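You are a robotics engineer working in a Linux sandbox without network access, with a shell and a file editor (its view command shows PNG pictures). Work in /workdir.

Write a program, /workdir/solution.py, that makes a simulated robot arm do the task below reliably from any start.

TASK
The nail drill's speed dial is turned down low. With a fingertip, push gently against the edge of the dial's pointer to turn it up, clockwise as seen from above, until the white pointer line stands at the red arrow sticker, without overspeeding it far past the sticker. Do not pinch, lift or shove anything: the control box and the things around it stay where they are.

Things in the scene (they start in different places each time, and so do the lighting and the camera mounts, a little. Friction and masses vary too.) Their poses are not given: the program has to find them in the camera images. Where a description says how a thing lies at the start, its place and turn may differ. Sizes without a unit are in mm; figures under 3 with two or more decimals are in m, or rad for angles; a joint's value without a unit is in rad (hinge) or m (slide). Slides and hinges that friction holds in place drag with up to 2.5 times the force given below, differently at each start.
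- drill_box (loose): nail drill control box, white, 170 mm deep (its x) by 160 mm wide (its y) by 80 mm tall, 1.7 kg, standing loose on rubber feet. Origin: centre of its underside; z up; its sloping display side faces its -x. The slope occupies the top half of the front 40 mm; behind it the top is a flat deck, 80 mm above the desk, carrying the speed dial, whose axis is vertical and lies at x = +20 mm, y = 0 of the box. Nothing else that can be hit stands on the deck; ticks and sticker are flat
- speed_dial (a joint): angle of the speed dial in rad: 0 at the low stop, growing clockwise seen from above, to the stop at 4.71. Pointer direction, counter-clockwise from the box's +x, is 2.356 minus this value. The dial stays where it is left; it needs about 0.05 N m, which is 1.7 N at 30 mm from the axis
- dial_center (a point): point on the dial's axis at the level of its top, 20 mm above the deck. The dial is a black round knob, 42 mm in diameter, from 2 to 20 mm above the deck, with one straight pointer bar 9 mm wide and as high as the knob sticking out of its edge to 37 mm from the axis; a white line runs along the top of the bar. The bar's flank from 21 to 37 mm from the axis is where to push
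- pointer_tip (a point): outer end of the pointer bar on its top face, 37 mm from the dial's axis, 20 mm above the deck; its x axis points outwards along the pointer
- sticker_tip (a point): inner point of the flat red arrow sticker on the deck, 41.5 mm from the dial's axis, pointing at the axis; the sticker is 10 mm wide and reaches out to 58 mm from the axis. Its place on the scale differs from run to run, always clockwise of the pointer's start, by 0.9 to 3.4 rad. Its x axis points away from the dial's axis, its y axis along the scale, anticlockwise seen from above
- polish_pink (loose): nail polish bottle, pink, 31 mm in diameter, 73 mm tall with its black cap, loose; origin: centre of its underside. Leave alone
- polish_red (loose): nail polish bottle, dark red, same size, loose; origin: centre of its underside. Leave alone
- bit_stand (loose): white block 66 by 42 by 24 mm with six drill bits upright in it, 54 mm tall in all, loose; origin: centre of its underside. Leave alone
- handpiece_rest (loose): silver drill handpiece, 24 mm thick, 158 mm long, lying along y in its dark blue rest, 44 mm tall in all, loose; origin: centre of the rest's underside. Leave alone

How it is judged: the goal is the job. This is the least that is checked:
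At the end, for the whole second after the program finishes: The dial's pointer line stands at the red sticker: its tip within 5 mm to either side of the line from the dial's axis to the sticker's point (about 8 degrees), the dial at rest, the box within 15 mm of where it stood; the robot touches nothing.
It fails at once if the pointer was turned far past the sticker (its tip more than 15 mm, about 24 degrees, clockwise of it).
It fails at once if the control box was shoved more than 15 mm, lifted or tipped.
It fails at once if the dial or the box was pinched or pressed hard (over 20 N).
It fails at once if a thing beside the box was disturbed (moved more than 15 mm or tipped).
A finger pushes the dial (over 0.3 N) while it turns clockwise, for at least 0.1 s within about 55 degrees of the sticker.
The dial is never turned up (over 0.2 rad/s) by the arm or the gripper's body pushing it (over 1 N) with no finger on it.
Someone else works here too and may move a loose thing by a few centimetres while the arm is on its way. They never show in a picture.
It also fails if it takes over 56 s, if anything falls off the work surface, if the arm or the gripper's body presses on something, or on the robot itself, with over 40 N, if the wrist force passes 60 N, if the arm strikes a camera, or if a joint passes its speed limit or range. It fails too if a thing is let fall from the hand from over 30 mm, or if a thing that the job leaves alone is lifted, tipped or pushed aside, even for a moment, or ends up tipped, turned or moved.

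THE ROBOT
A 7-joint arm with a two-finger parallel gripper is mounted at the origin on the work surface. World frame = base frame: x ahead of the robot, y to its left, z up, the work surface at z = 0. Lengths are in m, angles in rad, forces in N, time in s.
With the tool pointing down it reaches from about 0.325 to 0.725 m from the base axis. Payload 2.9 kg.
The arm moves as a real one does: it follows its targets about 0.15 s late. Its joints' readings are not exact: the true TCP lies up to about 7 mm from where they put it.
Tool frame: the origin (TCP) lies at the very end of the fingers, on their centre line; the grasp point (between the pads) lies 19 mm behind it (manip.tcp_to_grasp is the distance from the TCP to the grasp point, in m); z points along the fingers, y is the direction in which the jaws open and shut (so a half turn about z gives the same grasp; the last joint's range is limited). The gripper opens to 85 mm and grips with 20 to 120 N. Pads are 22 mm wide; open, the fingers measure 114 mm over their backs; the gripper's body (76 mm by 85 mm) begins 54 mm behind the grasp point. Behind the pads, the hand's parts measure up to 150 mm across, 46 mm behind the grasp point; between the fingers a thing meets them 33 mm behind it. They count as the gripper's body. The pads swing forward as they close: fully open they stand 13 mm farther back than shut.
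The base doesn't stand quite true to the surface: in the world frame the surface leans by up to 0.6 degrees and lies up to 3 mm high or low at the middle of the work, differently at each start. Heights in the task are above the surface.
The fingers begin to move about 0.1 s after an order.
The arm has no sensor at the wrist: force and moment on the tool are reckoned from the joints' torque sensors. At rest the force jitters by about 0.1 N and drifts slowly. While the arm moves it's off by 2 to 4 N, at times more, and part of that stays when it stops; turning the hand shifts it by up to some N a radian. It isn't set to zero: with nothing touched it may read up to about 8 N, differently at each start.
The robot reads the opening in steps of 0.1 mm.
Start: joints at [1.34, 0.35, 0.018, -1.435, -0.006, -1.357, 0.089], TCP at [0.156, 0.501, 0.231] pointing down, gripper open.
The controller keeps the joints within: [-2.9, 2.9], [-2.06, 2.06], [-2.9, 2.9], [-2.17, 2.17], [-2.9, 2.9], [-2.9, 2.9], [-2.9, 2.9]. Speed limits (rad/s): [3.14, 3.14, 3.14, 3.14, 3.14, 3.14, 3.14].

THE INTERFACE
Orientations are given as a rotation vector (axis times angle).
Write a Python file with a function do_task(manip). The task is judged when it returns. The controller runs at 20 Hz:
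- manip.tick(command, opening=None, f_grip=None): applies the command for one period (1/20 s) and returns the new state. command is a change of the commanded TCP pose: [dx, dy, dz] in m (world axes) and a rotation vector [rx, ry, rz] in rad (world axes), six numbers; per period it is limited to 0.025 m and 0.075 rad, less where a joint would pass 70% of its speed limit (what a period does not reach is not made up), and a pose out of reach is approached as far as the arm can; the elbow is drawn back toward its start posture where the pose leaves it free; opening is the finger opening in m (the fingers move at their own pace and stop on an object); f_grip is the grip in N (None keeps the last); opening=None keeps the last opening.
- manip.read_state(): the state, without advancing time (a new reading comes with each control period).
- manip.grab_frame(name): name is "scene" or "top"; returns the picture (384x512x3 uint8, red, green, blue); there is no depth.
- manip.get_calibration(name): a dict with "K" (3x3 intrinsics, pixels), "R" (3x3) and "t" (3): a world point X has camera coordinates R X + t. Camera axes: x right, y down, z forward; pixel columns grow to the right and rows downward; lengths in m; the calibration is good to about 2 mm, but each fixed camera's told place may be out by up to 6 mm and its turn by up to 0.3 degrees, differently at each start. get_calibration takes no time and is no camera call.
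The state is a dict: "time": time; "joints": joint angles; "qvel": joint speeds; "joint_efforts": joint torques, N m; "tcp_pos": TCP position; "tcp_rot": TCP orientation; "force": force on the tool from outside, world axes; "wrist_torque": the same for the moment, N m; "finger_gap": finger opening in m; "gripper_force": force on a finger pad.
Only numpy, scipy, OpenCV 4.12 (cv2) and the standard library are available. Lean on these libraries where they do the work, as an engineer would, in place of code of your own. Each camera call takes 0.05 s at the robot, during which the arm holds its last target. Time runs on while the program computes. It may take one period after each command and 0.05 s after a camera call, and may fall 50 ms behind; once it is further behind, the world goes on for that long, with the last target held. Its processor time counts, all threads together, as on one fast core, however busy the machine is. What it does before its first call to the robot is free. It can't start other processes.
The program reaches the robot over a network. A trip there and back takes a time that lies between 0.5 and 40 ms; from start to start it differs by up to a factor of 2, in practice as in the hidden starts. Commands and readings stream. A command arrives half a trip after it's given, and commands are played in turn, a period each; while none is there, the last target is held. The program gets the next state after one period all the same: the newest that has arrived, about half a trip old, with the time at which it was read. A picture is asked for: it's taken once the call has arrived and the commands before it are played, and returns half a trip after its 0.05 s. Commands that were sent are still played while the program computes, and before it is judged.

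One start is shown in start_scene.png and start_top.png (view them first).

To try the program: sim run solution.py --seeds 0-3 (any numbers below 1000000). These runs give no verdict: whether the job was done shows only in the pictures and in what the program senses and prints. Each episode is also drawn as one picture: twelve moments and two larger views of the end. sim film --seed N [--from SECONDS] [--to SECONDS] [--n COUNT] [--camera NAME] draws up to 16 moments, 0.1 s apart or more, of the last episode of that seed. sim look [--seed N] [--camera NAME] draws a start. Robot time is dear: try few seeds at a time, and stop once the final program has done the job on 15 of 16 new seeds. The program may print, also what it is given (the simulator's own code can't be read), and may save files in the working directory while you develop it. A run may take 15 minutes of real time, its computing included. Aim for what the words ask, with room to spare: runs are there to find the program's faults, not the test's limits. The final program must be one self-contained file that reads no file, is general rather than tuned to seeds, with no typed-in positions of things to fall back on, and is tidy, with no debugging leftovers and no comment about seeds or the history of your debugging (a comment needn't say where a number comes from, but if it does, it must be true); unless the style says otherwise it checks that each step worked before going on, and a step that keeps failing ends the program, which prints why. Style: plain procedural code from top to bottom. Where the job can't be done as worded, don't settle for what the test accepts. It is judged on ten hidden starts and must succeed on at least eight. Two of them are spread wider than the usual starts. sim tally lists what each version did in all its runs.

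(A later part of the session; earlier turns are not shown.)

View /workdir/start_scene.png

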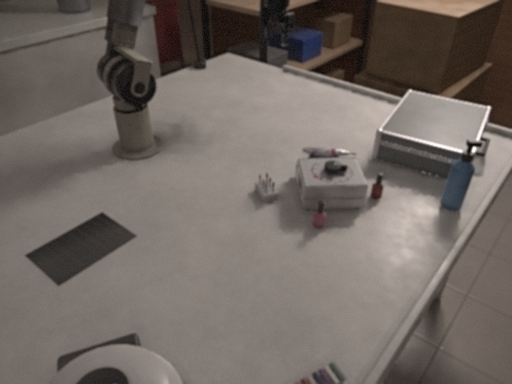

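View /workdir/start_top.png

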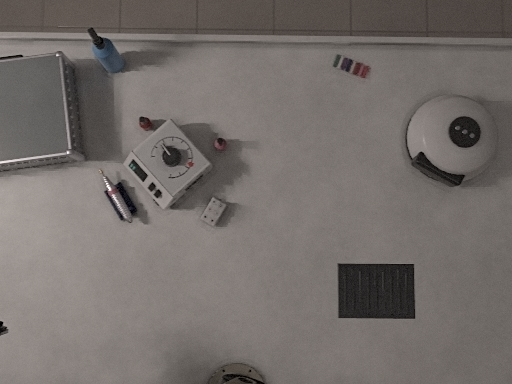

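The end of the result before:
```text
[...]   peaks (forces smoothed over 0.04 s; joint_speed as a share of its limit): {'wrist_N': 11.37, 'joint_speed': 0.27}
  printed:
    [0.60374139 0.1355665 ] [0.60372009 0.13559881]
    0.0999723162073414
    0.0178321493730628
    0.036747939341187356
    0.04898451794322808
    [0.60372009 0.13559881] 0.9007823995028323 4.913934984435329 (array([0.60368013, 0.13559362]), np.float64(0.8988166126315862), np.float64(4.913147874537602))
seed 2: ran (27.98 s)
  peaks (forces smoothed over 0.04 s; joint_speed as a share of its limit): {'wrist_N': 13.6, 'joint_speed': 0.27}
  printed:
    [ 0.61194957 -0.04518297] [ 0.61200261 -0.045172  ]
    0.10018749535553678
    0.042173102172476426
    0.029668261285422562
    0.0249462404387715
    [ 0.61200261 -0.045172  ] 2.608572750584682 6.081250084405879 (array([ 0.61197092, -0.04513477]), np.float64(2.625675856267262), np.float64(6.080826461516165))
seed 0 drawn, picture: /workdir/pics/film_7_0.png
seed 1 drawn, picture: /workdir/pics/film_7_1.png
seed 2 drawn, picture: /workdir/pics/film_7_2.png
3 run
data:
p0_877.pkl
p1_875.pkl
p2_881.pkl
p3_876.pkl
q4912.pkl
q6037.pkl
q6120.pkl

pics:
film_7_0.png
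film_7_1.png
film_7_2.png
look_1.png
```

```bash
cd /workdir; python3 -c "import matplotlib" ; cat > pl.py <<'E'
import pickle,glob,numpy as np,cv2
np.set_printoptions(precision=2,suppress=True,linewidth=200)
for f in sorted(glob.glob('data/q*.pkl'))[:2]:
    L,F,c,cs,ce,a=pickle.load(open(f,'rb'))
    for tg,cmd,s in L:
        if tg!='go' : print(tg,round(s['time'],2),(s['tcp_pos']-np.r_[ce,0])*1e3,(cmd[:3]-s['tcp_pos'])*1e3,s['force'],s['wrist_torque'],round(s['gripper_force'],1))
L,F,c,cs,ce,a=pickle.load(open('data/q4912.pkl','rb'))
cv2.imwrite('a.png',np.vstack([np.hstack([F[i][1] for i in r]) for r in ((1,2,3),(4,5,7))]+[np.hstack([cv2.resize(F[i][2][110:230,190:350],(512,384),interpolation=cv2.INTER_CUBIC) for i in (7,8,9)])])[...,::-1])
E
python3 pl.py > log.txt; head -c 29000 log.txt
```

View /workdir/a.png

View /workdir/pics/film_7_0.png

```text
z 10.43 [  0.66  -0.56 120.87] [-0.66  0.56 -3.37] [ 1.69 -4.88 -2.82] [-0.8  -0.15 -0.21] 0.0
z 10.48 [  0.8    0.22 120.74] [-0.8  -0.22 -3.74] [ 1.73 -4.63 -2.85] [-0.77 -0.15 -0.2 ] 0.0
z 10.53 [  1.02   0.97 120.67] [-1.02 -0.97 -4.17] [ 1.54 -5.07 -2.89] [-0.87 -0.12 -0.24] 0.0
z 10.58 [  1.3    1.77 120.54] [-1.3  -1.77 -4.54] [ 1.6  -5.28 -2.77] [-0.89 -0.14 -0.24] 0.0
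z 10.63 [  1.65   2.56 120.46] [-1.65 -2.56 -4.96] [ 1.77 -5.67 -2.5 ] [-0.95 -0.16 -0.24] 0.0
z 10.68 [  2.     3.37 120.3 ] [-2.   -3.37 -5.3 ] [ 2.06 -5.77 -2.36] [-0.98 -0.21 -0.26] 0.0
z 10.73 [  2.28   4.18 119.95] [-2.28 -4.18 -5.45] [ 1.57 -5.81 -2.53] [-0.99 -0.17 -0.27] 0.0
z 10.78 [  2.63   5.02 119.69] [-2.63 -5.02 -5.69] [ 1.48 -5.86 -2.07] [-0.97 -0.16 -0.26] 0.0
z 10.83 [  2.95   5.83 119.43] [-2.95 -5.83 -5.93] [ 1.48 -5.83 -1.85] [-0.98 -0.15 -0.27] 0.0
z 10.88 [  2.81   6.36 118.87] [-2.81 -6.36 -5.87] [ 1.39 -5.   -1.43] [-0.9  -0.19 -0.26] 0.0
z 10.93 [  2.47   5.65 118.05] [-2.47 -5.65 -5.55] [ 1.66 -5.02 -2.36] [-0.85 -0.16 -0.24] 0.0
z 10.98 [  2.19   4.44 117.32] [-2.19 -4.44 -5.32] [ 2.13 -4.86 -2.37] [-0.82 -0.23 -0.21] 0.0
z 11.03 [  1.95   3.73 116.61] [-1.95 -3.73 -5.11] [ 2.01 -4.61 -2.47] [-0.76 -0.23 -0.2 ] 0.0
z 11.08 [  1.76   3.19 115.94] [-1.76 -3.19 -4.94] [ 1.91 -4.68 -2.67] [-0.78 -0.2  -0.2 ] 0.0
z 11.13 [  1.63   2.74 115.31] [-1.63 -2.74 -4.81] [ 1.75 -4.87 -2.55] [-0.8  -0.17 -0.21] 0.0
z 11.18 [  1.51   2.37 114.71] [-1.51 -2.37 -4.71] [ 1.7  -4.69 -2.78] [-0.8  -0.15 -0.21] 0.0
z 11.23 [  1.43   2.09 114.13] [-1.43 -2.09 -4.63] [ 1.57 -4.61 -2.78] [-0.8  -0.13 -0.22] 0.0
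z 11.28 [  1.37   1.91 113.59] [-1.37 -1.91 -4.59] [ 1.28 -4.86 -2.87] [-0.81 -0.08 -0.21] 0.0
z 11.33 [  1.33   1.76 113.05] [-1.33 -1.76 -4.55] [ 1.07 -4.88 -2.88] [-0.83 -0.05 -0.22] 0.0
z 11.38 [  1.28   1.67 112.51] [-1.28 -1.67 -4.51] [ 0.89 -4.76 -2.7 ] [-0.79 -0.05 -0.22] 0.0
z 11.43 [  1.25   1.59 111.99] [-1.25 -1.59 -4.49] [ 1.17 -4.61 -2.84] [-0.8  -0.07 -0.22] 0.0
z 11.48 [  1.23   1.57 111.47] [-1.23 -1.57 -4.47] [ 1.05 -4.84 -3.04] [-0.83 -0.04 -0.22] 0.0
z 11.53 [  1.19   1.56 110.95] [-1.19 -1.56 -4.45] [ 1.03 -4.8  -2.55] [-0.8  -0.07 -0.21] 0.0
z 11.58 [  1.17   1.57 110.44] [-1.17 -1.57 -4.44] [ 1.26 -4.78 -2.89] [-0.79 -0.09 -0.21] 0.0
z 11.63 [  1.17   1.57 109.94] [-1.17 -1.57 -4.44] [ 0.95 -4.86 -2.48] [-0.81 -0.05 -0.23] 0.0
z 11.68 [  1.16   1.6  109.43] [-1.16 -1.6  -4.43] [ 1.23 -4.77 -2.53] [-0.82 -0.08 -0.23] 0.0
z 11.73 [  1.14   1.61 108.92] [-1.14 -1.61 -4.42] [ 1.48 -4.94 -2.66] [-0.83 -0.11 -0.22] 0.0
z 11.78 [  1.14   1.6  108.44] [-1.14 -1.6  -4.44] [ 1.62 -4.97 -2.68] [-0.85 -0.12 -0.21] 0.0
z 11.83 [  1.15   1.62 107.93] [-1.15 -1.62 -4.43] [ 1.46 -4.95 -2.84] [-0.84 -0.13 -0.23] 0.0
z 11.88 [  1.13   1.61 107.42] [-1.13 -1.61 -4.42] [ 1.56 -5.07 -2.79] [-0.85 -0.15 -0.23] 0.0
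z 11.93 [  1.13   1.61 106.92] [-1.13 -1.61 -4.42] [ 1.95 -4.9  -2.75] [-0.83 -0.19 -0.22] 0.0
z 11.98 [  1.12   1.59 106.41] [-1.12 -1.59 -4.41] [ 1.92 -5.05 -2.81] [-0.86 -0.17 -0.23] 0.0
z 12.03 [  1.13   1.61 105.92] [-1.13 -1.61 -4.42] [ 1.87 -5.26 -3.07] [-0.87 -0.17 -0.23] 0.0
z 12.08 [  1.13   1.61 105.42] [-1.13 -1.61 -4.42] [ 1.79 -5.14 -2.82] [-0.86 -0.18 -0.23] 0.0
z 12.13 [  1.13   1.58 104.91] [-1.13 -1.58 -4.41] [ 1.79 -5.12 -2.97] [-0.85 -0.18 -0.21] 0.0
z 12.18 [  1.12   1.61 104.41] [-1.12 -1.61 -4.41] [ 1.83 -5.03 -3.11] [-0.86 -0.17 -0.23] 0.0
z 12.23 [  1.14   1.62 103.94] [-1.14 -1.62 -4.44] [ 1.61 -4.66 -0.24] [-0.79 -0.16 -0.23] 1.7
z 12.28 [  1.15   1.63 103.9 ] [-1.15 -1.63 -4.9 ] [ 1.41 -4.62  1.77] [-0.75 -0.09 -0.22] 2.4
z 12.33 [  1.14   1.61 103.86] [-1.14 -1.61 -4.86] [ 1.45 -4.24  4.34] [-0.7  -0.1  -0.22] 3.5
z 12.38 [  1.15   1.61 103.8 ] [-1.15 -1.61 -4.8 ] [ 0.63 -4.09  6.82] [-0.69  0.04 -0.21] 4.8
z 12.43 [  1.18   1.63 103.79] [-1.18 -1.63 -4.79] [ 0.06 -4.09  8.29] [-0.68  0.14 -0.23] 5.6
z 12.48 [  1.19   1.64 103.76] [-1.19 -1.64 -4.76] [-0.12 -4.13  9.62] [-0.67  0.21 -0.23] 6.2
z 12.53 [  1.19   1.64 103.75] [-1.19 -1.64 -4.75] [-0.42 -4.   10.53] [-0.65  0.26 -0.22] 6.7
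z 12.58 [  1.21   1.65 103.74] [-1.21 -1.65 -4.74] [-0.66 -4.03 11.38] [-0.64  0.32 -0.23] 7.1
z 12.63 [  1.21   1.64 103.72] [-1.21 -1.64 -4.72] [-1.1  -3.97 12.39] [-0.64  0.4  -0.22] 7.5
z 12.68 [  1.23   1.64 103.71] [-1.23 -1.64 -4.71] [-1.31 -3.97 12.97] [-0.64  0.46 -0.22] 8.0
s0 14.28 [49.68  9.39 97.47] [-2.83 -2.14 -4.76] [ 0.74 -4.64 -2.09] [-0.79 -0.05 -0.2 ] 0.0
s0 14.33 [49.49  9.18 96.83] [-3.24 -2.02 -4.11] [ 0.92 -4.66 -2.09] [-0.8  -0.05 -0.23] 0.0
s0 14.38 [49.09  9.01 96.37] [-3.43 -1.94 -3.65] [ 0.97 -4.81 -1.85] [-0.8  -0.08 -0.21] 0.0
s0 14.43 [48.45  8.92 95.68] [-3.39 -1.94 -2.97] [ 1.25 -5.15 -2.27] [-0.85 -0.11 -0.22] 0.0
s0 14.48 [47.7   8.82 94.99] [-3.23 -1.93 -2.28] [ 1.34 -5.04 -1.97] [-0.86 -0.14 -0.23] 0.0
s0 14.53 [46.92  8.68 94.29] [-3.04 -1.89 -1.57] [ 1.43 -5.09 -1.84] [-0.88 -0.14 -0.23] 0.0
s0 14.58 [46.12  8.53 93.57] [-2.84 -1.83 -0.86] [ 1.36 -5.06 -2.51] [-0.88 -0.1  -0.23] 0.0
s0 14.63 [45.31  8.41 92.85] [-2.62 -1.81 -0.14] [ 1.39 -5.46 -2.59] [-0.9  -0.13 -0.23] 0.0
s0 14.68 [44.5   8.3  92.41] [-2.41 -1.79  0.31] [ 1.43 -4.92 -3.28] [-0.86 -0.13 -0.2 ] 0.0
s0 14.73 [43.95  8.23 92.61] [-2.44 -1.81  0.1 ] [ 1.59 -5.04 -3.13] [-0.84 -0.13 -0.23] 0.0
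s0 14.78 [43.49  8.16 93.08] [-2.58 -1.83 -0.36] [ 1.68 -4.96 -3.33] [-0.84 -0.14 -0.22] 0.0
s0 14.83 [43.03  8.12 93.58] [-2.71 -1.88 -0.86] [ 1.64 -5.26 -3.42] [-0.88 -0.15 -0.24] 0.0
s0 14.88 [42.53  8.06 94.02] [-2.8  -1.91 -1.31] [ 1.88 -5.34 -3.65] [-0.89 -0.18 -0.23] 0.0
s0 14.93 [42.01  7.99 94.39] [-2.88 -1.93 -1.68] [ 2.02 -5.22 -3.81] [-0.88 -0.17 -0.22] 0.0
s0 14.98 [41.47  7.93 94.68] [-2.93 -1.96 -1.96] [ 1.78 -5.09 -3.88] [-0.85 -0.15 -0.23] 0.0
s0 15.03 [40.95  7.78 94.92] [-3.   -1.9  -2.21] [ 1.83 -5.19 -3.74] [-0.87 -0.14 -0.23] 0.0
s0 15.08 [40.43  7.51 95.12] [-3.08 -1.73 -2.4 ] [ 1.71 -5.12 -3.59] [-0.88 -0.14 -0.23] 0.0
s0 15.13 [39.85  7.4  95.23] [-3.09 -1.71 -2.52] [ 1.51 -5.18 -3.47] [-0.89 -0.09 -0.23] 0.0
s0 15.18 [39.27  7.29 95.32] [-3.1  -1.69 -2.6 ] [ 1.51 -5.21 -3.43] [-0.9  -0.11 -0.24] 0.0
s0 15.23 [38.69  7.16 95.37] [-3.11 -1.65 -2.66] [ 1.79 -5.63 -3.3 ] [-0.91 -0.15 -0.25] 0.0
s0 15.28 [38.13  7.06 95.43] [-3.14 -1.65 -2.72] [ 1.85 -5.43 -3.33] [-0.93 -0.16 -0.25] 0.0
s0 15.33 [37.53  6.92 95.45] [-3.14 -1.59 -2.73] [ 1.83 -5.46 -3.27] [-0.92 -0.16 -0.24] 0.0
s0 15.38 [36.94  6.83 95.45] [-3.14 -1.6  -2.74] [ 1.55 -5.75 -3.52] [-0.96 -0.12 -0.26] 0.0
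s0 15.43 [36.35  6.7  95.46] [-3.14 -1.56 -2.75] [ 1.73 -5.67 -3.55] [-0.97 -0.15 -0.25] 0.0
s0 15.48 [35.76  6.57 95.48] [-3.15 -1.52 -2.77] [ 1.32 -5.57 -3.36] [-0.96 -0.09 -0.26] 0.0
s0 15.53 [35.18  6.48 95.48] [-3.16 -1.53 -2.77] [ 1.52 -5.79 -3.59] [-0.99 -0.09 -0.27] 0.0
s0 15.58 [34.59  6.33 95.49] [-3.16 -1.46 -2.78] [ 1.86 -5.93 -3.59] [-1.   -0.14 -0.27] 0.0
s0 15.63 [34.    6.24 95.48] [-3.17 -1.47 -2.77] [ 2.19 -5.71 -3.61] [-0.98 -0.19 -0.26] 0.0
s0 15.68 [33.42  6.1  95.48] [-3.18 -1.41 -2.77] [ 2.54 -5.54 -3.6 ] [-0.94 -0.23 -0.25] 0.0
s0 15.73 [32.84  5.98 95.48] [-3.19 -1.39 -2.77] [ 2.62 -5.48 -3.5 ] [-0.93 -0.29 -0.24] 0.0
s0 15.78 [32.26  5.87 95.48] [-3.21 -1.37 -2.76] [ 2.55 -5.32 -3.72] [-0.89 -0.24 -0.23] 0.0
s0 15.83 [31.67  5.75 95.47] [-3.21 -1.34 -2.75] [ 2.15 -5.4  -3.6 ] [-0.93 -0.2  -0.26] 0.0
s0 15.88 [31.09  5.62 95.47] [-3.22 -1.31 -2.75] [ 2.15 -5.21 -3.63] [-0.86 -0.19 -0.23] 0.0
s0 15.93 [30.48  5.53 95.45] [-3.21 -1.31 -2.74] [ 2.22 -4.9  -3.64] [-0.81 -0.18 -0.22] 0.0
s0 15.98 [29.89  5.65 95.46] [-3.21 -1.52 -2.74] [ 2.19 -4.69 -3.75] [-0.8  -0.19 -0.22] 0.0
s0 16.03 [29.28  5.73 95.45] [-3.19 -1.69 -2.74] [ 2.3  -5.04 -3.53] [-0.83 -0.21 -0.22] 0.0
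s0 16.08 [28.82  5.79 95.47] [-3.33 -1.84 -2.76] [ 2.91 -5.17 -3.88] [-0.85 -0.36 -0.21] 0.3
s0 16.13 [28.58  5.86 95.55] [-3.68 -2.   -2.84] [ 3.71 -5.34 -4.14] [-0.89 -0.51 -0.21] 0.7
s0 16.18 [28.38  5.87 95.65] [-4.07 -2.11 -2.94] [ 5.07 -5.49 -4.88] [-0.93 -0.77 -0.2 ] 1.1
s0 16.23 [28.2   5.8  95.72] [-4.48 -2.12 -3.  ] [ 6.48 -4.88 -5.28] [-0.83 -1.02 -0.19] 1.7
s0 16.28 [28.04  5.74 95.8 ] [-4.32 -2.07 -3.08] [ 7.73 -4.49 -5.99] [-0.74 -1.28 -0.18] 2.3
s0 16.33 [27.88  5.77 95.9 ] [-4.16 -2.1  -3.19] [ 8.73 -4.86 -6.28] [-0.8  -1.48 -0.18] 2.7
s0 16.38 [27.79  5.78 95.95] [-4.07 -2.11 -3.24] [ 9.28 -4.86 -6.63] [-0.81 -1.58 -0.18] 2.9
s0 16.43 [27.75  5.74 95.98] [-4.03 -2.07 -3.26] [ 9.58 -4.72 -6.8 ] [-0.73 -1.63 -0.18] 3.0
s0 16.48 [27.73  5.74 96.01] [-4.01 -2.06 -3.29] [10.   -4.6  -7.02] [-0.73 -1.69 -0.17] 3.1
s0 16.53 [27.72  5.75 96.03] [-4.   -2.08 -3.31] [ 9.97 -4.5  -7.  ] [-0.71 -1.71 -0.18] 3.2
s0 16.58 [27.69  5.75 96.02] [-3.97 -2.08 -3.3 ] [10.2  -4.42 -7.05] [-0.73 -1.73 -0.18] 3.2
s0 16.63 [27.69  5.73 96.01] [-3.97 -2.06 -3.3 ] [10.17 -4.49 -7.14] [-0.71 -1.73 -0.18] 3.2
s1 18.63 [-5.9  49.08 97.89] [-1.35 -2.24 -5.18] [ 2.08 -5.44 -2.08] [-0.92 -0.26 -0.25] 0.0
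s1 18.68 [-5.86 48.83 97.13] [-1.3  -2.58 -4.42] [ 1.73 -5.11 -1.7 ] [-0.88 -0.23 -0.23] 0.0
s1 18.73 [-5.83 48.57 96.65] [-1.24 -2.91 -3.94] [ 1.66 -5.08 -1.94] [-0.89 -0.17 -0.23] 0.0
s1 18.78 [-5.8  48.28 96.33] [-1.17 -3.22 -3.61] [ 1.73 -4.96 -1.93] [-0.86 -0.21 -0.22] 0.0
s1 18.83 [-5.78 47.99 96.12] [-1.11 -3.52 -3.41] [ 1.62 -4.96 -1.98] [-0.86 -0.2  -0.23] 0.0
s1 18.88 [-5.77 47.72 95.96] [-1.02 -3.84 -3.25] [ 2.03 -5.28 -2.02] [-0.89 -0.24 -0.25] 0.0
s1 18.93 [-5.74 47.38 95.86] [-0.96 -4.1  -3.15] [ 2.07 -5.15 -2.22] [-0.89 -0.25 -0.24] 0.0
s1 18.98 [-5.65 46.76 95.78] [-0.95 -4.07 -3.07] [ 2.01 -5.27 -2.47] [-0.89 -0.22 -0.24] 0.0
s1 19.03 [-5.56 46.05 95.74] [-0.96 -3.95 -3.02] [ 2.26 -5.47 -2.5 ] [-0.91 -0.26 -0.23] 0.0
s1 19.08 [-5.57 45.49 95.64] [-0.86 -3.98 -2.92] [ 2.16 -5.22 -2.56] [-0.89 -0.27 -0.23] 0.0
s1 19.13 [-5.49 44.87 95.6 ] [-0.84 -3.96 -2.88] [ 2.37 -4.95 -2.68] [-0.85 -0.27 -0.21] 0.0
s1 19.18 [-5.43 44.21 95.55] [-0.81 -3.89 -2.84] [ 1.89 -4.82 -2.78] [-0.8  -0.21 -0.22] 0.0
s1 19.23 [-5.33 43.5  95.52] [-0.82 -3.77 -2.81] [ 2.09 -4.32 -2.69] [-0.75 -0.22 -0.2 ] 0.0
s1 19.28 [-5.26 42.82 95.51] [-0.8  -3.69 -2.79] [ 1.99 -4.47 -3.04] [-0.75 -0.22 -0.19] 0.0
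s1 19.33 [-5.18 42.16 95.48] [-0.78 -3.62 -2.77] [ 1.62 -4.55 -3.33] [-0.77 -0.15 -0.2 ] 0.0
s1 19.38 [-5.11 41.52 95.46] [-0.77 -3.58 -2.74] [ 1.55 -4.49 -3.42] [-0.78 -0.11 -0.2 ] 0.0
s1 19.43 [-5.02 40.9  95.45] [-0.77 -3.54 -2.73] [ 1.76 -4.47 -3.38] [-0.76 -0.13 -0.21] 0.0
s1 19.48 [-4.96 40.29 95.42] [-0.73 -3.53 -2.7 ] [ 1.82 -4.4  -3.52] [-0.76 -0.16 -0.21] 0.0
s1 19.53 [-4.87 39.7  95.43] [-0.73 -3.53 -2.72] [ 2.1 -4.3 -3.3] [-0.73 -0.21 -0.18] 0.0
s1 19.58 [-4.79 39.08 95.41] [-0.72 -3.5  -2.69] [ 2.4  -4.02 -3.25] [-0.68 -0.26 -0.17] 0.0
s1 19.63 [-4.69 38.47 95.42] [-0.72 -3.49 -2.71] [ 2.36 -3.8  -3.06] [-0.65 -0.25 -0.17] 0.0
s1 19.68 [-4.63 37.88 95.4 ] [-0.69 -3.49 -2.69] [ 2.12 -3.89 -2.81] [-0.66 -0.24 -0.16] 0.0
s1 19.73 [-4.56 37.29 95.39] [-0.67 -3.49 -2.68] [ 2.24 -3.89 -2.65] [-0.65 -0.25 -0.16] 0.0
s1 19.78 [-4.47 36.69 95.39] [-0.67 -3.49 -2.67] [ 2.33 -3.89 -2.74] [-0.68 -0.24 -0.17] 0.0
s1 19.83 [-4.39 36.1  95.38] [-0.66 -3.49 -2.67] [ 2.14 -3.92 -2.92] [-0.68 -0.22 -0.18] 0.0
s1 19.88 [-4.33 35.52 95.36] [-0.62 -3.5  -2.65] [ 1.98 -3.86 -2.94] [-0.66 -0.2  -0.17] 0.0
s1 19.93 [-4.25 34.92 95.37] [-0.61 -3.49 -2.65] [ 2.02 -3.79 -2.98] [-0.67 -0.22 -0.16] 0.0
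s1 19.98 [-4.18 34.33 95.34] [-0.59 -3.5  -2.62] [ 1.95 -4.   -2.65] [-0.66 -0.23 -0.17] 0.0
s1 20.03 [-4.1  33.75 95.34] [-0.58 -3.51 -2.62] [ 2.05 -3.75 -2.7 ] [-0.62 -0.21 -0.16] 0.0
s1 20.08 [-4.02 33.15 95.33] [-0.56 -3.5  -2.61] [ 1.96 -3.33 -2.77] [-0.55 -0.23 -0.14] 0.0
s1 20.13 [-3.96 32.55 95.32] [-0.53 -3.49 -2.61] [ 1.96 -3.38 -2.58] [-0.57 -0.22 -0.15] 0.0
s1 20.18 [-3.7  32.   95.31] [-0.71 -3.54 -2.6 ] [ 2.2  -3.47 -2.66] [-0.58 -0.24 -0.15] 0.0
s1 20.23 [-3.62 31.42 95.29] [-0.69 -3.55 -2.58] [ 1.95 -3.69 -2.9 ] [-0.61 -0.19 -0.16] 0.0
s1 20.28 [-3.55 30.81 95.28] [-0.67 -3.54 -2.56] [ 1.74 -3.89 -2.9 ] [-0.65 -0.18 -0.16] 0.0
s1 20.33 [-3.48 30.21 95.26] [-0.65 -3.53 -2.55] [ 2.04 -3.71 -2.79] [-0.64 -0.22 -0.16] 0.0
s1 20.38 [-3.41 29.61 95.25] [-0.63 -3.52 -2.53] [ 2.01 -4.11 -2.89] [-0.7  -0.2  -0.18] 0.0
s1 20.43 [-3.32 29.04 95.25] [-0.62 -3.54 -2.54] [ 2.38 -4.19 -2.99] [-0.69 -0.25 -0.18] 0.0
s1 20.48 [-3.25 28.43 95.24] [-0.6  -3.53 -2.52] [ 2.56 -4.08 -3.11] [-0.69 -0.3  -0.17] 0.0
s1 20.53 [-3.19 27.83 95.22] [-0.57 -3.52 -2.51] [ 2.66 -4.13 -3.04] [-0.72 -0.29 -0.18] 0.0
s1 20.58 [-3.1  27.24 95.22] [-0.57 -3.52 -2.5 ] [ 2.62 -3.87 -2.99] [-0.65 -0.32 -0.17] 0.0
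s1 20.63 [-3.05 26.63 95.18] [-0.53 -3.5  -2.47] [ 2.7  -4.08 -3.35] [-0.67 -0.3  -0.17] 0.0
s1 20.68 [-3.   26.36 95.18] [-0.49 -3.83 -2.47] [ 2.66 -2.88 -2.73] [-0.43 -0.29 -0.18] 0.7
s1 20.73 [-2.92 26.31 95.16] [-0.48 -4.37 -2.44] [ 2.23 -1.69 -2.02] [-0.27 -0.26 -0.16] 1.0
s1 20.78 [-2.87 26.27 95.16] [-0.43 -4.92 -2.44] [ 1.7  -0.79 -1.46] [-0.1  -0.14 -0.19] 1.6
s1 20.83 [-2.88 26.2  95.15] [-0.42 -4.85 -2.43] [ 1.31  0.21 -0.55] [ 0.11 -0.07 -0.19] 2.2
s1 20.88 [-2.9  26.16 95.12] [-0.4  -4.81 -2.41] [ 0.91  1.31 -0.34] [ 0.3  -0.   -0.21] 2.8
s1 20.93 [-2.9  26.1  95.13] [-0.41 -4.76 -2.41] [ 0.83  1.92 -0.43] [ 0.41  0.04 -0.21] 3.1
s1 20.98 [-2.89 26.13 95.13] [-0.41 -4.78 -2.41] [ 0.74  2.06 -0.  ] [ 0.45  0.03 -0.22] 3.2
s1 21.03 [-2.9  26.11 95.12] [-0.4  -4.76 -2.41] [ 0.82  2.23 -0.08] [ 0.46  0.04 -0.21] 3.2
s1 21.08 [-2.91 26.12 95.11] [-0.4  -4.77 -2.4 ] [ 0.73  2.11 -0.11] [ 0.44  0.02 -0.2 ] 3.2
s1 21.13 [-2.9  26.11 95.12] [-0.41 -4.76 -2.4 ] [ 0.77  2.17 -0.17] [ 0.45  0.04 -0.21] 3.2
s1 21.18 [-2.9  26.11 95.13] [-0.41 -4.76 -2.41] [ 0.69  2.34 -0.03] [ 0.44  0.04 -0.22] 3.2
s2 23.18 [-46.17  -5.61  97.68] [-0.67 -1.64 -4.97] [ 1.46 -6.05 -2.71] [-1.01 -0.15 -0.28] 0.0
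s2 23.23 [-46.12  -5.58  96.94] [-0.13 -1.58 -4.22] [ 1.32 -5.83 -2.19] [-0.98 -0.14 -0.25] 0.0
s2 23.28 [-46.03  -5.61  96.4 ] [ 0.37 -1.45 -3.69] [ 1.3  -5.87 -2.32] [-0.98 -0.11 -0.26] 0.0
s2 23.33 [-46.15  -5.71  95.8 ] [ 1.09 -1.26 -3.08] [ 1.58 -5.66 -2.34] [-0.97 -0.17 -0.26] 0.0
s2 23.38 [-46.3   -5.86  95.22] [ 1.83 -1.03 -2.51] [ 1.41 -5.7  -2.43] [-0.97 -0.13 -0.26] 0.0
s2 23.43 [-46.47  -6.03  94.62] [ 2.6  -0.76 -1.91] [ 1.44 -5.51 -2.25] [-0.94 -0.13 -0.26] 0.0
s2 23.48 [-46.61  -6.18  94.06] [ 3.33 -0.52 -1.34] [ 1.52 -5.35 -2.4 ] [-0.9  -0.17 -0.25] 0.0
s2 23.53 [-46.04  -6.22  93.89] [ 3.35 -0.39 -1.18] [ 1.21 -5.35 -2.6 ] [-0.93 -0.13 -0.24] 0.0
s2 23.58 [-44.81  -6.1   94.16] [ 2.72 -0.41 -1.44] [ 1.38 -6.   -2.95] [-1.03 -0.09 -0.28] 0.0
s2 23.63 [-43.58  -5.99  94.45] [ 2.07 -0.43 -1.73] [ 0.79 -6.34 -3.27] [-1.05  0.03 -0.29] 0.0
s2 23.68 [-42.42  -5.9   94.71] [ 1.51 -0.43 -1.99] [ 0.18 -6.24 -2.9 ] [-1.06  0.11 -0.29] 0.0
s2 23.73 [-41.37  -5.84  94.9 ] [ 1.05 -0.4  -2.19] [ 0.47 -6.67 -3.34] [-1.12  0.07 -0.32] 0.0
s2 23.78 [-40.73  -5.87  95.05] [ 1.01 -0.28 -2.34] [ 0.42 -6.46 -3.35] [-1.1   0.11 -0.3 ] 0.0
s2 23.83 [-40.13  -5.88  95.16] [ 0.99 -0.18 -2.44] [ 0.45 -6.45 -3.63] [-1.08  0.09 -0.29] 0.0
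s2 23.88 [-39.49  -5.89  95.26] [ 0.95 -0.08 -2.55] [ 0.32 -6.68 -3.71] [-1.11  0.11 -0.29] 0.0
s2 23.93 [-38.88  -5.61  95.29] [ 0.94 -0.26 -2.58] [ 0.46 -6.21 -3.89] [-1.04  0.12 -0.28] 0.0
s2 23.98 [-38.26  -5.2   95.32] [ 0.9  -0.58 -2.61] [ 0.23 -6.3  -4.01] [-1.06  0.14 -0.28] 0.0
s2 24.03 [-37.66  -4.91  95.34] [ 0.9  -0.78 -2.63] [ 0.53 -6.57 -4.2 ] [-1.08  0.09 -0.31] 0.0
s2 24.08 [-37.06  -4.67  95.38] [ 0.89 -0.93 -2.66] [ 0.65 -6.72 -4.44] [-1.12  0.09 -0.31] 0.0
s2 24.13 [-36.5   -4.47  95.37] [ 0.93 -1.04 -2.66] [ 0.61 -6.63 -4.41] [-1.13  0.12 -0.3 ] 0.1
s2 24.18 [-36.3   -4.41  95.29] [ 1.32 -1.01 -2.57] [-0.37 -7.   -4.01] [-1.18  0.25 -0.32] 0.5
s2 24.23 [-36.13  -4.4   95.17] [ 1.74 -0.92 -2.46] [-1.37 -7.21 -3.37] [-1.23  0.43 -0.32] 1.2
s2 24.28 [-35.96  -4.37  95.09] [ 2.16 -0.86 -2.38] [-2.59 -7.29 -2.53] [-1.26  0.68 -0.33] 2.0
s2 24.33 [-35.79  -4.35  95.02] [ 1.99 -0.88 -2.3 ] [-4.22 -7.84 -1.39] [-1.33  0.95 -0.33] 2.9
s2 24.38 [-35.65  -4.33  94.95] [ 1.85 -0.9  -2.23] [-5.66 -7.98 -0.31] [-1.37  1.18 -0.34] 3.8
s2 24.43 [-35.6   -4.32  94.9 ] [ 1.81 -0.91 -2.18] [-6.2  -8.02  0.36] [-1.37  1.3  -0.35] 4.2
s2 24.48 [-35.56  -4.32  94.88] [ 1.77 -0.91 -2.17] [-6.77 -7.86  0.4 ] [-1.36  1.41 -0.34] 4.4
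s2 24.53 [-35.54  -4.31  94.88] [ 1.75 -0.92 -2.16] [-7.06 -7.92  0.82] [-1.35  1.44 -0.35] 4.5
s2 24.58 [-35.53  -4.3   94.88] [ 1.74 -0.93 -2.17] [-7.06 -7.87  0.88] [-1.37  1.45 -0.34] 4.6
s2 24.63 [-35.54  -4.31  94.87] [ 1.74 -0.92 -2.15] [-7.28 -7.79  0.8 ] [-1.35  1.47 -0.34] 4.6
s2 24.68 [-35.54  -4.31  94.87] [ 1.74 -0.92 -2.16] [-7.26 -7.76  0.97] [-1.35  1.47 -0.34] 4.7
z 9.22 [  3.49  -2.38 118.38] [-3.49  2.38 -0.88] [-1.27 -2.42  0.02] [-0.07  0.03 -0.11] 0.0
z 9.27 [  3.45  -1.76 118.3 ] [-3.45  1.76 -1.3 ] [-1.42 -2.48 -0.22] [-0.09  0.08 -0.1 ] 0.0
z 9.32 [  3.61  -1.16 118.12] [-3.61  1.16 -1.62] [-1.33 -2.26 -0.12] [-0.06  0.02 -0.1 ] 0.0
z 9.37 [  3.72  -0.62 117.89] [-3.72  0.62 -1.89] [-1.21 -2.67  0.04] [-0.07  0.04 -0.12] 0.0
z 9.42 [  3.86  -0.1  117.63] [-3.86  0.1  -2.13] [-1.37 -2.69 -0.15] [-0.08  0.05 -0.12] 0.0
z 9.47 [  4.05   0.41 117.39] [-4.05 -0.41 -2.39] [-1.06 -2.99 -0.13] [-0.09  0.03 -0.15] 0.0
z 9.52 [  4.25   0.87 117.12] [-4.25 -0.87 -2.62] [-1.13 -2.95  0.14] [-0.08  0.02 -0.15] 0.0
z 9.57 [  4.46   1.32 116.87] [-4.46 -1.32 -2.87] [-1.08 -3.09  0.15] [-0.07  0.01 -0.15] 0.0
z 9.62 [  4.69   1.71 116.61] [-4.69 -1.71 -3.11] [-1.16 -2.71  0.37] [-0.05  0.01 -0.14] 0.0
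z 9.67 [  4.92   2.1  116.36] [-4.92 -2.1  -3.36] [-1.02 -2.89  0.35] [-0.07  0.   -0.15] 0.0
z 9.72 [  5.07   2.41 116.01] [-5.07 -2.41 -3.51] [-0.69 -2.63  0.76] [-0.04 -0.04 -0.12] 0.0
z 9.77 [  4.69   2.51 115.23] [-4.69 -2.51 -3.23] [-1.29 -2.16  1.  ] [ 0.   -0.02 -0.12] 0.0
z 9.82 [  4.42   1.83 114.36] [-4.42 -1.83 -2.86] [-1.43 -2.33  0.85] [-0.02 -0.03 -0.1 ] 0.0
z 9.87 [  4.38   0.65 113.64] [-4.38 -0.65 -2.64] [-1.43 -2.39  0.39] [-0.04 -0.   -0.07] 0.0
z 9.92 [  4.33  -0.18 112.97] [-4.33  0.18 -2.47] [-1.79 -2.04  0.34] [-0.04  0.   -0.04] 0.0
z 9.97 [  4.27  -0.72 112.33] [-4.27  0.72 -2.33] [-1.72 -2.19  0.01] [-0.05  0.04 -0.06] 0.0
z 10.02 [  4.2   -1.1  111.69] [-4.2   1.1  -2.19] [-1.71 -1.97  0.08] [-0.05  0.01 -0.05] 0.0
z 10.07 [  4.15  -1.39 111.12] [-4.15  1.39 -2.12] [-1.46 -2.07  0.24] [-0.05  0.03 -0.07] 0.0
z 10.12 [  4.11  -1.64 110.55] [-4.11  1.64 -2.05] [-1.49 -2.17  0.34] [-0.04 -0.01 -0.08] 0.0
z 10.17 [  4.07  -1.76 109.99] [-4.07  1.76 -1.99] [-1.21 -2.28  0.84] [-0.03 -0.02 -0.09] 0.0
z 10.22 [  4.06  -1.86 109.48] [-4.06  1.86 -1.98] [-0.85 -2.45  0.31] [-0.05 -0.   -0.13] 0.0
z 10.27 [  4.02  -1.92 108.93] [-4.02  1.92 -1.93] [-0.99 -2.52  0.39] [-0.05 -0.   -0.12] 0.0
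z 10.32 [  4.01  -1.96 108.42] [-4.01  1.96 -1.92] [-1.03 -2.53  0.57] [-0.04 -0.01 -0.11] 0.0
z 10.37 [  3.99  -1.96 107.9 ] [-3.99  1.96 -1.9 ] [-0.98 -2.62  0.55] [-0.04 -0.02 -0.13] 0.0
z 10.42 [  3.97  -1.98 107.38] [-3.97  1.98 -1.88] [-0.89 -2.53  0.63] [-0.05 -0.03 -0.15] 0.0
z 10.47 [  3.96  -1.97 106.88] [-3.96  1.97 -1.88] [-0.78 -2.51  0.8 ] [-0.03 -0.04 -0.14] 0.0
z 10.52 [  3.94  -1.97 106.37] [-3.94  1.97 -1.87] [-0.67 -2.41  1.05] [-0.01 -0.05 -0.12] 0.0
z 10.57 [  3.93  -1.95 105.87] [-3.93  1.95 -1.87] [-0.83 -2.32  0.73] [-0.02 -0.04 -0.12] 0.0
z 10.62 [  3.93  -1.94 105.36] [-3.93  1.94 -1.86] [-0.46 -2.3   0.68] [-0.04 -0.03 -0.14] 0.0
z 10.67 [  3.91  -1.95 104.86] [-3.91  1.95 -1.86] [-0.64 -2.39  0.77] [-0.04 -0.03 -0.14] 0.0
z 10.72 [  3.9   -1.93 104.34] [-3.9   1.93 -1.84] [-0.69 -2.61  0.66] [-0.04 -0.03 -0.16] 0.0
z 10.77 [  3.92  -1.93 103.87] [-3.92  1.93 -1.87] [-0.5  -2.78  0.64] [-0.05 -0.04 -0.16] 0.0
z 10.82 [  3.9   -1.92 103.35] [-3.9   1.92 -1.85] [-0.32 -2.56  0.75] [-0.04 -0.05 -0.16] 0.0
z 10.87 [  3.92  -1.92 102.85] [-3.92  1.92 -1.85] [-0.25 -2.48  0.79] [-0.03 -0.06 -0.17] 0.0
z 10.92 [  3.9   -1.92 102.35] [-3.9   1.92 -1.85] [-0.12 -2.48  0.58] [-0.05 -0.05 -0.17] 0.0
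z 10.97 [  3.91  -1.94 101.85] [-3.91  1.94 -1.85] [-0.17 -2.44  0.68] [-0.05 -0.04 -0.16] 0.0
z 11.02 [  3.92  -1.93 101.36] [-3.92  1.93 -1.86] [ 0.   -2.37  0.66] [-0.04 -0.05 -0.17] 0.0
z 11.07 [  3.91  -1.93 100.84] [-3.91  1.93 -1.84] [ 0.09 -2.34  0.56] [-0.04 -0.04 -0.17] 0.0
z 11.12 [  3.9   -1.94 100.33] [-3.9   1.94 -1.83] [-0.01 -2.32  0.37] [-0.04 -0.02 -0.16] 0.0
z 11.17 [  3.9   -1.93 100.14] [-3.9   1.93 -2.14] [ 0.01 -2.5   1.7 ] [-0.02  0.03 -0.16] 0.4
z 11.22 [  3.89  -1.92 100.07] [-3.89  1.92 -2.57] [-0.2  -2.13  4.87] [-0.    0.02 -0.18] 2.2
z 11.27 [  3.89  -1.93 100.04] [-3.89  1.93 -2.54] [-0.32 -1.98  6.6 ] [ 0.04  0.03 -0.19] 3.2
z 11.32 [  3.9   -1.92 100.  ] [-3.9   1.92 -2.5 ] [-0.71 -2.03  8.43] [ 0.03  0.13 -0.18] 4.0
z 11.37 [  3.92  -1.92 100.01] [-3.92  1.92 -2.51] [-1.02 -2.05  9.13] [ 0.03  0.2  -0.19] 4.4
z 11.42 [ 3.92 -1.9  99.99] [-3.92  1.9  -2.49] [-1.33 -2.1   9.73] [ 0.02  0.25 -0.18] 4.7
z 11.47 [ 3.92 -1.92 99.98] [-3.92  1.92 -2.48] [-1.28 -2.11 10.09] [ 0.03  0.28 -0.19] 4.9
z 11.52 [ 3.92 -1.93 99.97] [-3.92  1.93 -2.47] [-1.45 -2.17 10.5 ] [ 0.03  0.3  -0.19] 5.0
z 11.57 [ 3.91 -1.9  99.96] [-3.91  1.9  -2.46] [-1.57 -2.16 10.43] [ 0.03  0.3  -0.18] 5.1
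z 11.62 [ 3.94 -1.93 99.97] [-3.94  1.93 -2.47] [-1.71 -2.1  10.72] [ 0.02  0.32 -0.18] 5.2
s0 13.19 [-33.62  28.58  92.2 ] [-3.53  0.85 -3.22] [-1.37 -2.52  0.96] [-0.01 -0.06 -0.12] 0.0
s0 13.24 [-33.58  28.52  91.34] [-3.1   0.54 -2.37] [-1.16 -2.39  1.23] [-0.01 -0.05 -0.1 ] 0.0
s0 13.29 [-33.58  28.48  90.66] [-2.63  0.21 -1.68] [-0.98 -2.12  1.43] [ 0.01 -0.08 -0.11] 0.0
s0 13.34 [-33.7   28.38  89.99] [-2.04 -0.06 -1.02] [-0.87 -1.91  1.47] [ 0.02 -0.07 -0.12] 0.0
s0 13.39 [-33.72  27.91  89.35] [-1.55  0.03 -0.37] [-0.83 -2.01  1.5 ] [ 0.02 -0.08 -0.12] 0.0
s0 13.44 [-33.69  27.31  88.74] [-1.11  0.27  0.24] [-0.8  -1.87  1.36] [ 0.02 -0.09 -0.09] 0.0
s0 13.49 [-33.65  26.63  88.17] [-0.69  0.57  0.8 ] [-0.72 -1.53  1.6 ] [ 0.04 -0.1  -0.08] 0.0
s0 13.54 [-33.56  25.97  87.64] [-0.3   0.86  1.33] [-0.62 -1.5   1.3 ] [ 0.03 -0.09 -0.06] 0.0
s0 13.59 [-33.08  25.44  87.51] [-0.31  1.02  1.47] [-0.77 -1.84  0.91] [-0.   -0.04 -0.08] 0.0
s0 13.64 [-31.96  25.12  87.84] [-0.96  0.96  1.13] [-0.99 -1.75  0.56] [-0.03 -0.02 -0.07] 0.0
s0 13.69 [-30.87  24.82  88.18] [-1.58  0.89  0.8 ] [-1.09 -1.47  0.43] [-0.01  0.   -0.06] 0.0
s0 13.74 [-30.11  24.45  88.41] [-1.87  0.88  0.56] [-1.15 -1.42  0.22] [-0.04  0.01 -0.03] 0.0
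s0 13.79 [-29.52  23.98  88.59] [-1.99  0.98  0.38] [-0.93 -1.16 -0.51] [-0.05  0.05 -0.04] 0.0
s0 13.84 [-28.94  23.56  88.74] [-2.1   1.03  0.24] [-1.13 -1.2  -0.61] [-0.05  0.05 -0.03] 0.0
s0 13.89 [-28.38  23.15  88.85] [-2.19  1.07  0.12] [-1.28 -1.07 -0.78] [-0.06  0.08 -0.01] 0.0
s0 13.94 [-27.84  22.71  88.95] [-2.26  1.14  0.02] [-1.31 -1.07 -0.97] [-0.06  0.09 -0.02] 0.0
s0 13.99 [-27.34  22.31  89.01] [-2.29  1.16 -0.03] [-1.07 -1.07 -0.69] [-0.07  0.08 -0.01] 0.0
s0 14.04 [-26.81  21.9   89.06] [-2.35  1.21 -0.09] [-1.26 -1.01 -0.56] [-0.07  0.07 -0.  ] 0.0
s0 14.09 [-26.32  21.51  89.1 ] [-2.36  1.22 -0.13] [-1.42 -0.81 -0.5 ] [-0.05  0.08 -0.  ] 0.0
s0 14.14 [-25.84  21.08  89.14] [-2.38  1.28 -0.17] [-1.47 -0.87 -0.53] [-0.05  0.08  0.01] 0.0
s0 14.19 [-25.36  20.68  89.17] [-2.39  1.3  -0.19] [-1.13 -0.8  -0.42] [-0.04  0.06  0.01] 0.0
s0 14.24 [-24.9   20.25  89.18] [-2.38  1.36 -0.21] [-1.05 -0.58 -0.5 ] [-0.04  0.06 -0.  ] 0.0
s0 14.29 [-24.42  19.84  89.2 ] [-2.39  1.4  -0.23] [-1.39 -0.53 -0.41] [-0.04  0.07  0.02] 0.0
s0 14.34 [-23.94  19.42  89.21] [-2.4   1.45 -0.24] [-1.59 -0.99 -0.47] [-0.06  0.07  0.01] 0.0
s0 14.39 [-23.5   19.26  89.2 ] [-2.37  1.24 -0.23] [-1.65 -1.1  -0.69] [-0.06  0.09  0.01] 0.0
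s0 14.44 [-23.1   19.18  89.18] [-2.3   0.94 -0.2 ] [-1.92 -0.93 -0.97] [-0.06  0.11  0.02] 0.0
s0 14.49 [-22.67  19.08  89.17] [-2.25  0.67 -0.2 ] [-1.85 -0.96 -0.59] [-0.07  0.1   0.02] 0.0
s0 14.54 [-22.24  18.86  89.15] [-2.21  0.51 -0.18] [-1.77 -0.79 -0.73] [-0.07  0.09  0.02] 0.0
s0 14.59 [-21.81  18.58  89.14] [-2.17  0.42 -0.16] [-1.63 -0.67 -0.84] [-0.06  0.09  0.02] 0.0
s0 14.64 [-21.25  18.07  89.15] [-2.26  0.56 -0.18] [-1.79 -0.54 -0.61] [-0.05  0.08  0.04] 0.0
s0 14.69 [-20.73  17.63  89.19] [-2.31  0.63 -0.22] [-1.62 -0.77 -0.82] [-0.05  0.09  0.04] 0.0
s0 14.74 [-20.23  17.22  89.19] [-2.34  0.66 -0.22] [-1.59 -0.85 -0.53] [-0.06  0.08  0.02] 0.0
s0 14.79 [-19.75  16.84  89.2 ] [-2.35  0.67 -0.23] [-1.53 -0.9  -0.71] [-0.05  0.08  0.02] 0.0
s0 14.84 [-19.28  16.44  89.2 ] [-2.36  0.7  -0.23] [-1.52 -0.54 -0.62] [-0.05  0.08  0.04] 0.0
s0 14.89 [-18.78  16.05  89.21] [-2.38  0.72 -0.24] [-1.68 -0.46 -0.92] [-0.05  0.09  0.06] 0.0
s0 14.94 [-18.32  15.69  89.22] [-2.38  0.7  -0.25] [-2.06 -0.33 -0.66] [-0.04  0.09  0.07] 0.0
s0 14.99 [-17.84  15.3   89.2 ] [-2.38  0.72 -0.23] [-1.72 -0.63 -0.65] [-0.06  0.08  0.03] 0.0
s0 15.04 [-17.35  14.91  89.24] [-2.4   0.74 -0.26] [-1.82 -0.8  -0.76] [-0.07  0.11  0.05] 0.0
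s0 15.09 [-16.88  14.54  89.22] [-2.4   0.73 -0.25] [-1.82 -1.12 -0.54] [-0.06  0.09  0.03] 0.0
s0 15.14 [-16.42  14.18  89.21] [-2.39  0.73 -0.24] [-1.92 -1.32 -0.4 ] [-0.06  0.08  0.01] 0.0
s0 15.19 [-15.94  13.78  89.22] [-2.4   0.75 -0.25] [-1.91 -1.27 -0.62] [-0.05  0.08 -0.  ] 0.0
s0 15.24 [-15.47  13.43  89.24] [-2.41  0.73 -0.26] [-1.77 -1.02 -0.91] [-0.08  0.11  0.01] 0.0
s0 15.29 [-14.99  13.02  89.23] [-2.41  0.76 -0.26] [-1.94 -1.07 -0.94] [-0.08  0.11  0.04] 0.0
s0 15.34 [-14.53  12.68  89.22] [-2.4   0.74 -0.25] [-1.77 -1.23 -1.16] [-0.1   0.12 -0.01] 0.0
s0 15.39 [-14.09  12.32  89.22] [-2.37  0.72 -0.24] [-2.08 -1.   -0.97] [-0.02  0.17 -0.01] 0.2
s0 15.44 [-14.13  12.16  89.14] [-1.86  0.5  -0.17] [-2.07 -0.39 -0.62] [ 0.09  0.19 -0.01] 0.4
s0 15.49 [-13.89  12.17  89.1 ] [-1.62  0.13 -0.13] [-3.05 -0.26 -0.54] [ 0.15  0.34 -0.03] 0.9
s0 15.54 [-13.66  12.17  89.04] [-1.39 -0.24 -0.07] [-4.15  0.21 -0.44] [ 0.22  0.56 -0.03] 1.5
s0 15.59 [-13.54  12.12  88.97] [-1.04 -0.57 -0.  ] [-5.63  0.47  0.13] [ 0.27  0.79 -0.06] 2.2
s0 15.64 [-13.41  12.04  88.92] [-1.17 -0.49  0.05] [-7.25  0.87  0.82] [ 0.34  1.07 -0.08] 3.0
s0 15.69 [-13.32  11.99  88.86] [-1.26 -0.44  0.11] [-8.04  1.37  1.44] [ 0.42  1.26 -0.08] 3.6
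s0 15.74 [-13.28  11.97  88.85] [-1.3  -0.42  0.12] [-8.72  1.52  1.74] [ 0.43  1.31 -0.07] 3.8
s0 15.79 [-13.28  11.98  88.83] [-1.3  -0.43  0.14] [-8.88  1.44  1.88] [ 0.42  1.37 -0.07] 4.0
s0 15.84 [-13.26  11.99  88.84] [-1.32 -0.44  0.13] [-9.1   1.38  1.87] [ 0.42  1.38 -0.07] 4.0
s0 15.89 [-13.25  11.98  88.84] [-1.33 -0.43  0.13] [-9.25  1.44  1.77] [ 0.41  1.4  -0.08] 4.0
s0 15.94 [-13.26  11.99  88.83] [-1.32 -0.44  0.14] [-9.19  1.38  1.97] [ 0.41  1.4  -0.07] 4.0
s0 15.99 [-13.25  12.    88.84] [-1.33 -0.45  0.13] [-9.2   1.29  1.89] [ 0.4   1.41 -0.07] 4.0
s1 17.98 [-25.53 -39.88  91.98] [-3.9   2.73 -3.01] [-1.14 -0.61  0.26] [-0.    0.01  0.02] 0.0
s1 18.02 [-25.34 -40.84  91.13] [-3.73  4.16 -2.16] [-1.31 -0.5   0.28] [-0.01  0.01  0.03] 0.0
s1 18.07 [-25.32 -41.5   90.47] [-3.37  5.28 -1.5 ] [-1.39 -0.91  0.5 ] [-0.03  0.01  0.03] 0.0
s1 18.12 [-25.52 -41.14  89.78] [-2.8   5.4  -0.81] [-0.92 -1.29  0.58] [-0.03 -0.03 -0.04] 0.0
s1 18.18 [-25.74 -40.75  89.09] [-2.2   5.48 -0.12] [-0.72 -1.72  0.62] [-0.03 -0.03 -0.07] 0.0
s1 18.23 [-25.98 -40.28  88.43] [-1.6   5.48  0.54] [-0.97 -2.3   0.8 ] [-0.03 -0.03 -0.11] 0.0
s1 18.27 [-26.21 -39.72  87.81] [-0.99  5.39  1.16] [-0.5  -2.25  0.67] [-0.03 -0.04 -0.12] 0.0
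s1 18.32 [-26.24 -39.1   87.44] [-0.59  5.24  1.54] [-1.1  -2.81  0.53] [-0.06 -0.02 -0.15] 0.0
s1 18.38 [-25.4  -38.36  87.65] [-1.05  4.96  1.32] [-1.15 -2.69  0.59] [-0.05 -0.01 -0.12] 0.0
s1 18.43 [-24.4 -37.6  88. ] [-1.68  4.68  0.97] [-1.64 -2.67  0.28] [-0.07  0.03 -0.12] 0.0
s1 18.48 [-23.76 -36.99  88.29] [-1.95  4.54  0.68] [-1.89 -3.02  0.1 ] [-0.08  0.05 -0.11] 0.0
s1 18.52 [-23.23 -36.56  88.52] [-2.1   4.58  0.45] [-1.99 -3.    0.08] [-0.09  0.05 -0.1 ] 0.0
s1 18.57 [-22.68 -35.99  88.69] [-2.28  4.48  0.28] [-1.79 -2.99 -0.45] [-0.1   0.09 -0.11] 0.0
s1 18.62 [-22.2  -35.19  88.83] [-2.4   4.15  0.14] [-1.85 -3.17 -0.46] [-0.11  0.08 -0.12] 0.0
s1 18.68 [-21.76 -34.44  88.91] [-2.45  3.87  0.06] [-1.44 -3.32 -0.34] [-0.1   0.04 -0.16] 0.0
s1 18.73 [-21.34 -33.76  88.99] [-2.51  3.66 -0.02] [-1.48 -3.55 -0.45] [-0.13  0.07 -0.19] 0.0
s1 18.77 [-20.95 -33.11  89.02] [-2.52  3.48 -0.04] [-1.4  -3.5  -0.73] [-0.13  0.08 -0.18] 0.0
s1 18.82 [-20.53 -32.52  89.08] [-2.57  3.36 -0.11] [-1.21 -3.58 -0.44] [-0.11  0.06 -0.17] 0.0
s1 18.88 [-20.13 -31.98  89.11] [-2.6   3.29 -0.14] [-1.38 -3.79 -0.5 ] [-0.12  0.06 -0.2 ] 0.0
s1 18.93 [-20.   -31.69  89.14] [-2.35  3.47 -0.17] [-1.48 -4.46 -0.25] [-0.22  0.08 -0.21] 0.2
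s1 18.98 [-19.85 -31.65  89.1 ] [-2.13  3.9  -0.13] [-2.49 -4.99  0.2 ] [-0.29  0.27 -0.22] 0.8
s1 19.02 [-19.71 -31.67  89.04] [-1.9   4.4  -0.07] [-3.86 -5.18  0.96] [-0.29  0.5  -0.21] 1.2
s1 19.07 [-19.64 -31.55  89.01] [-1.59  4.74 -0.04] [-4.94 -6.38  1.55] [-0.52  0.72 -0.23] 2.1
s1 19.12 [-19.53 -31.52  88.98] [-1.7   4.72 -0.01] [-6.
Traceback (most recent call last):
  File "<string>", line 1, in <module>
    import matplotlib
ModuleNotFoundError: No module named 'matplotlib'
```

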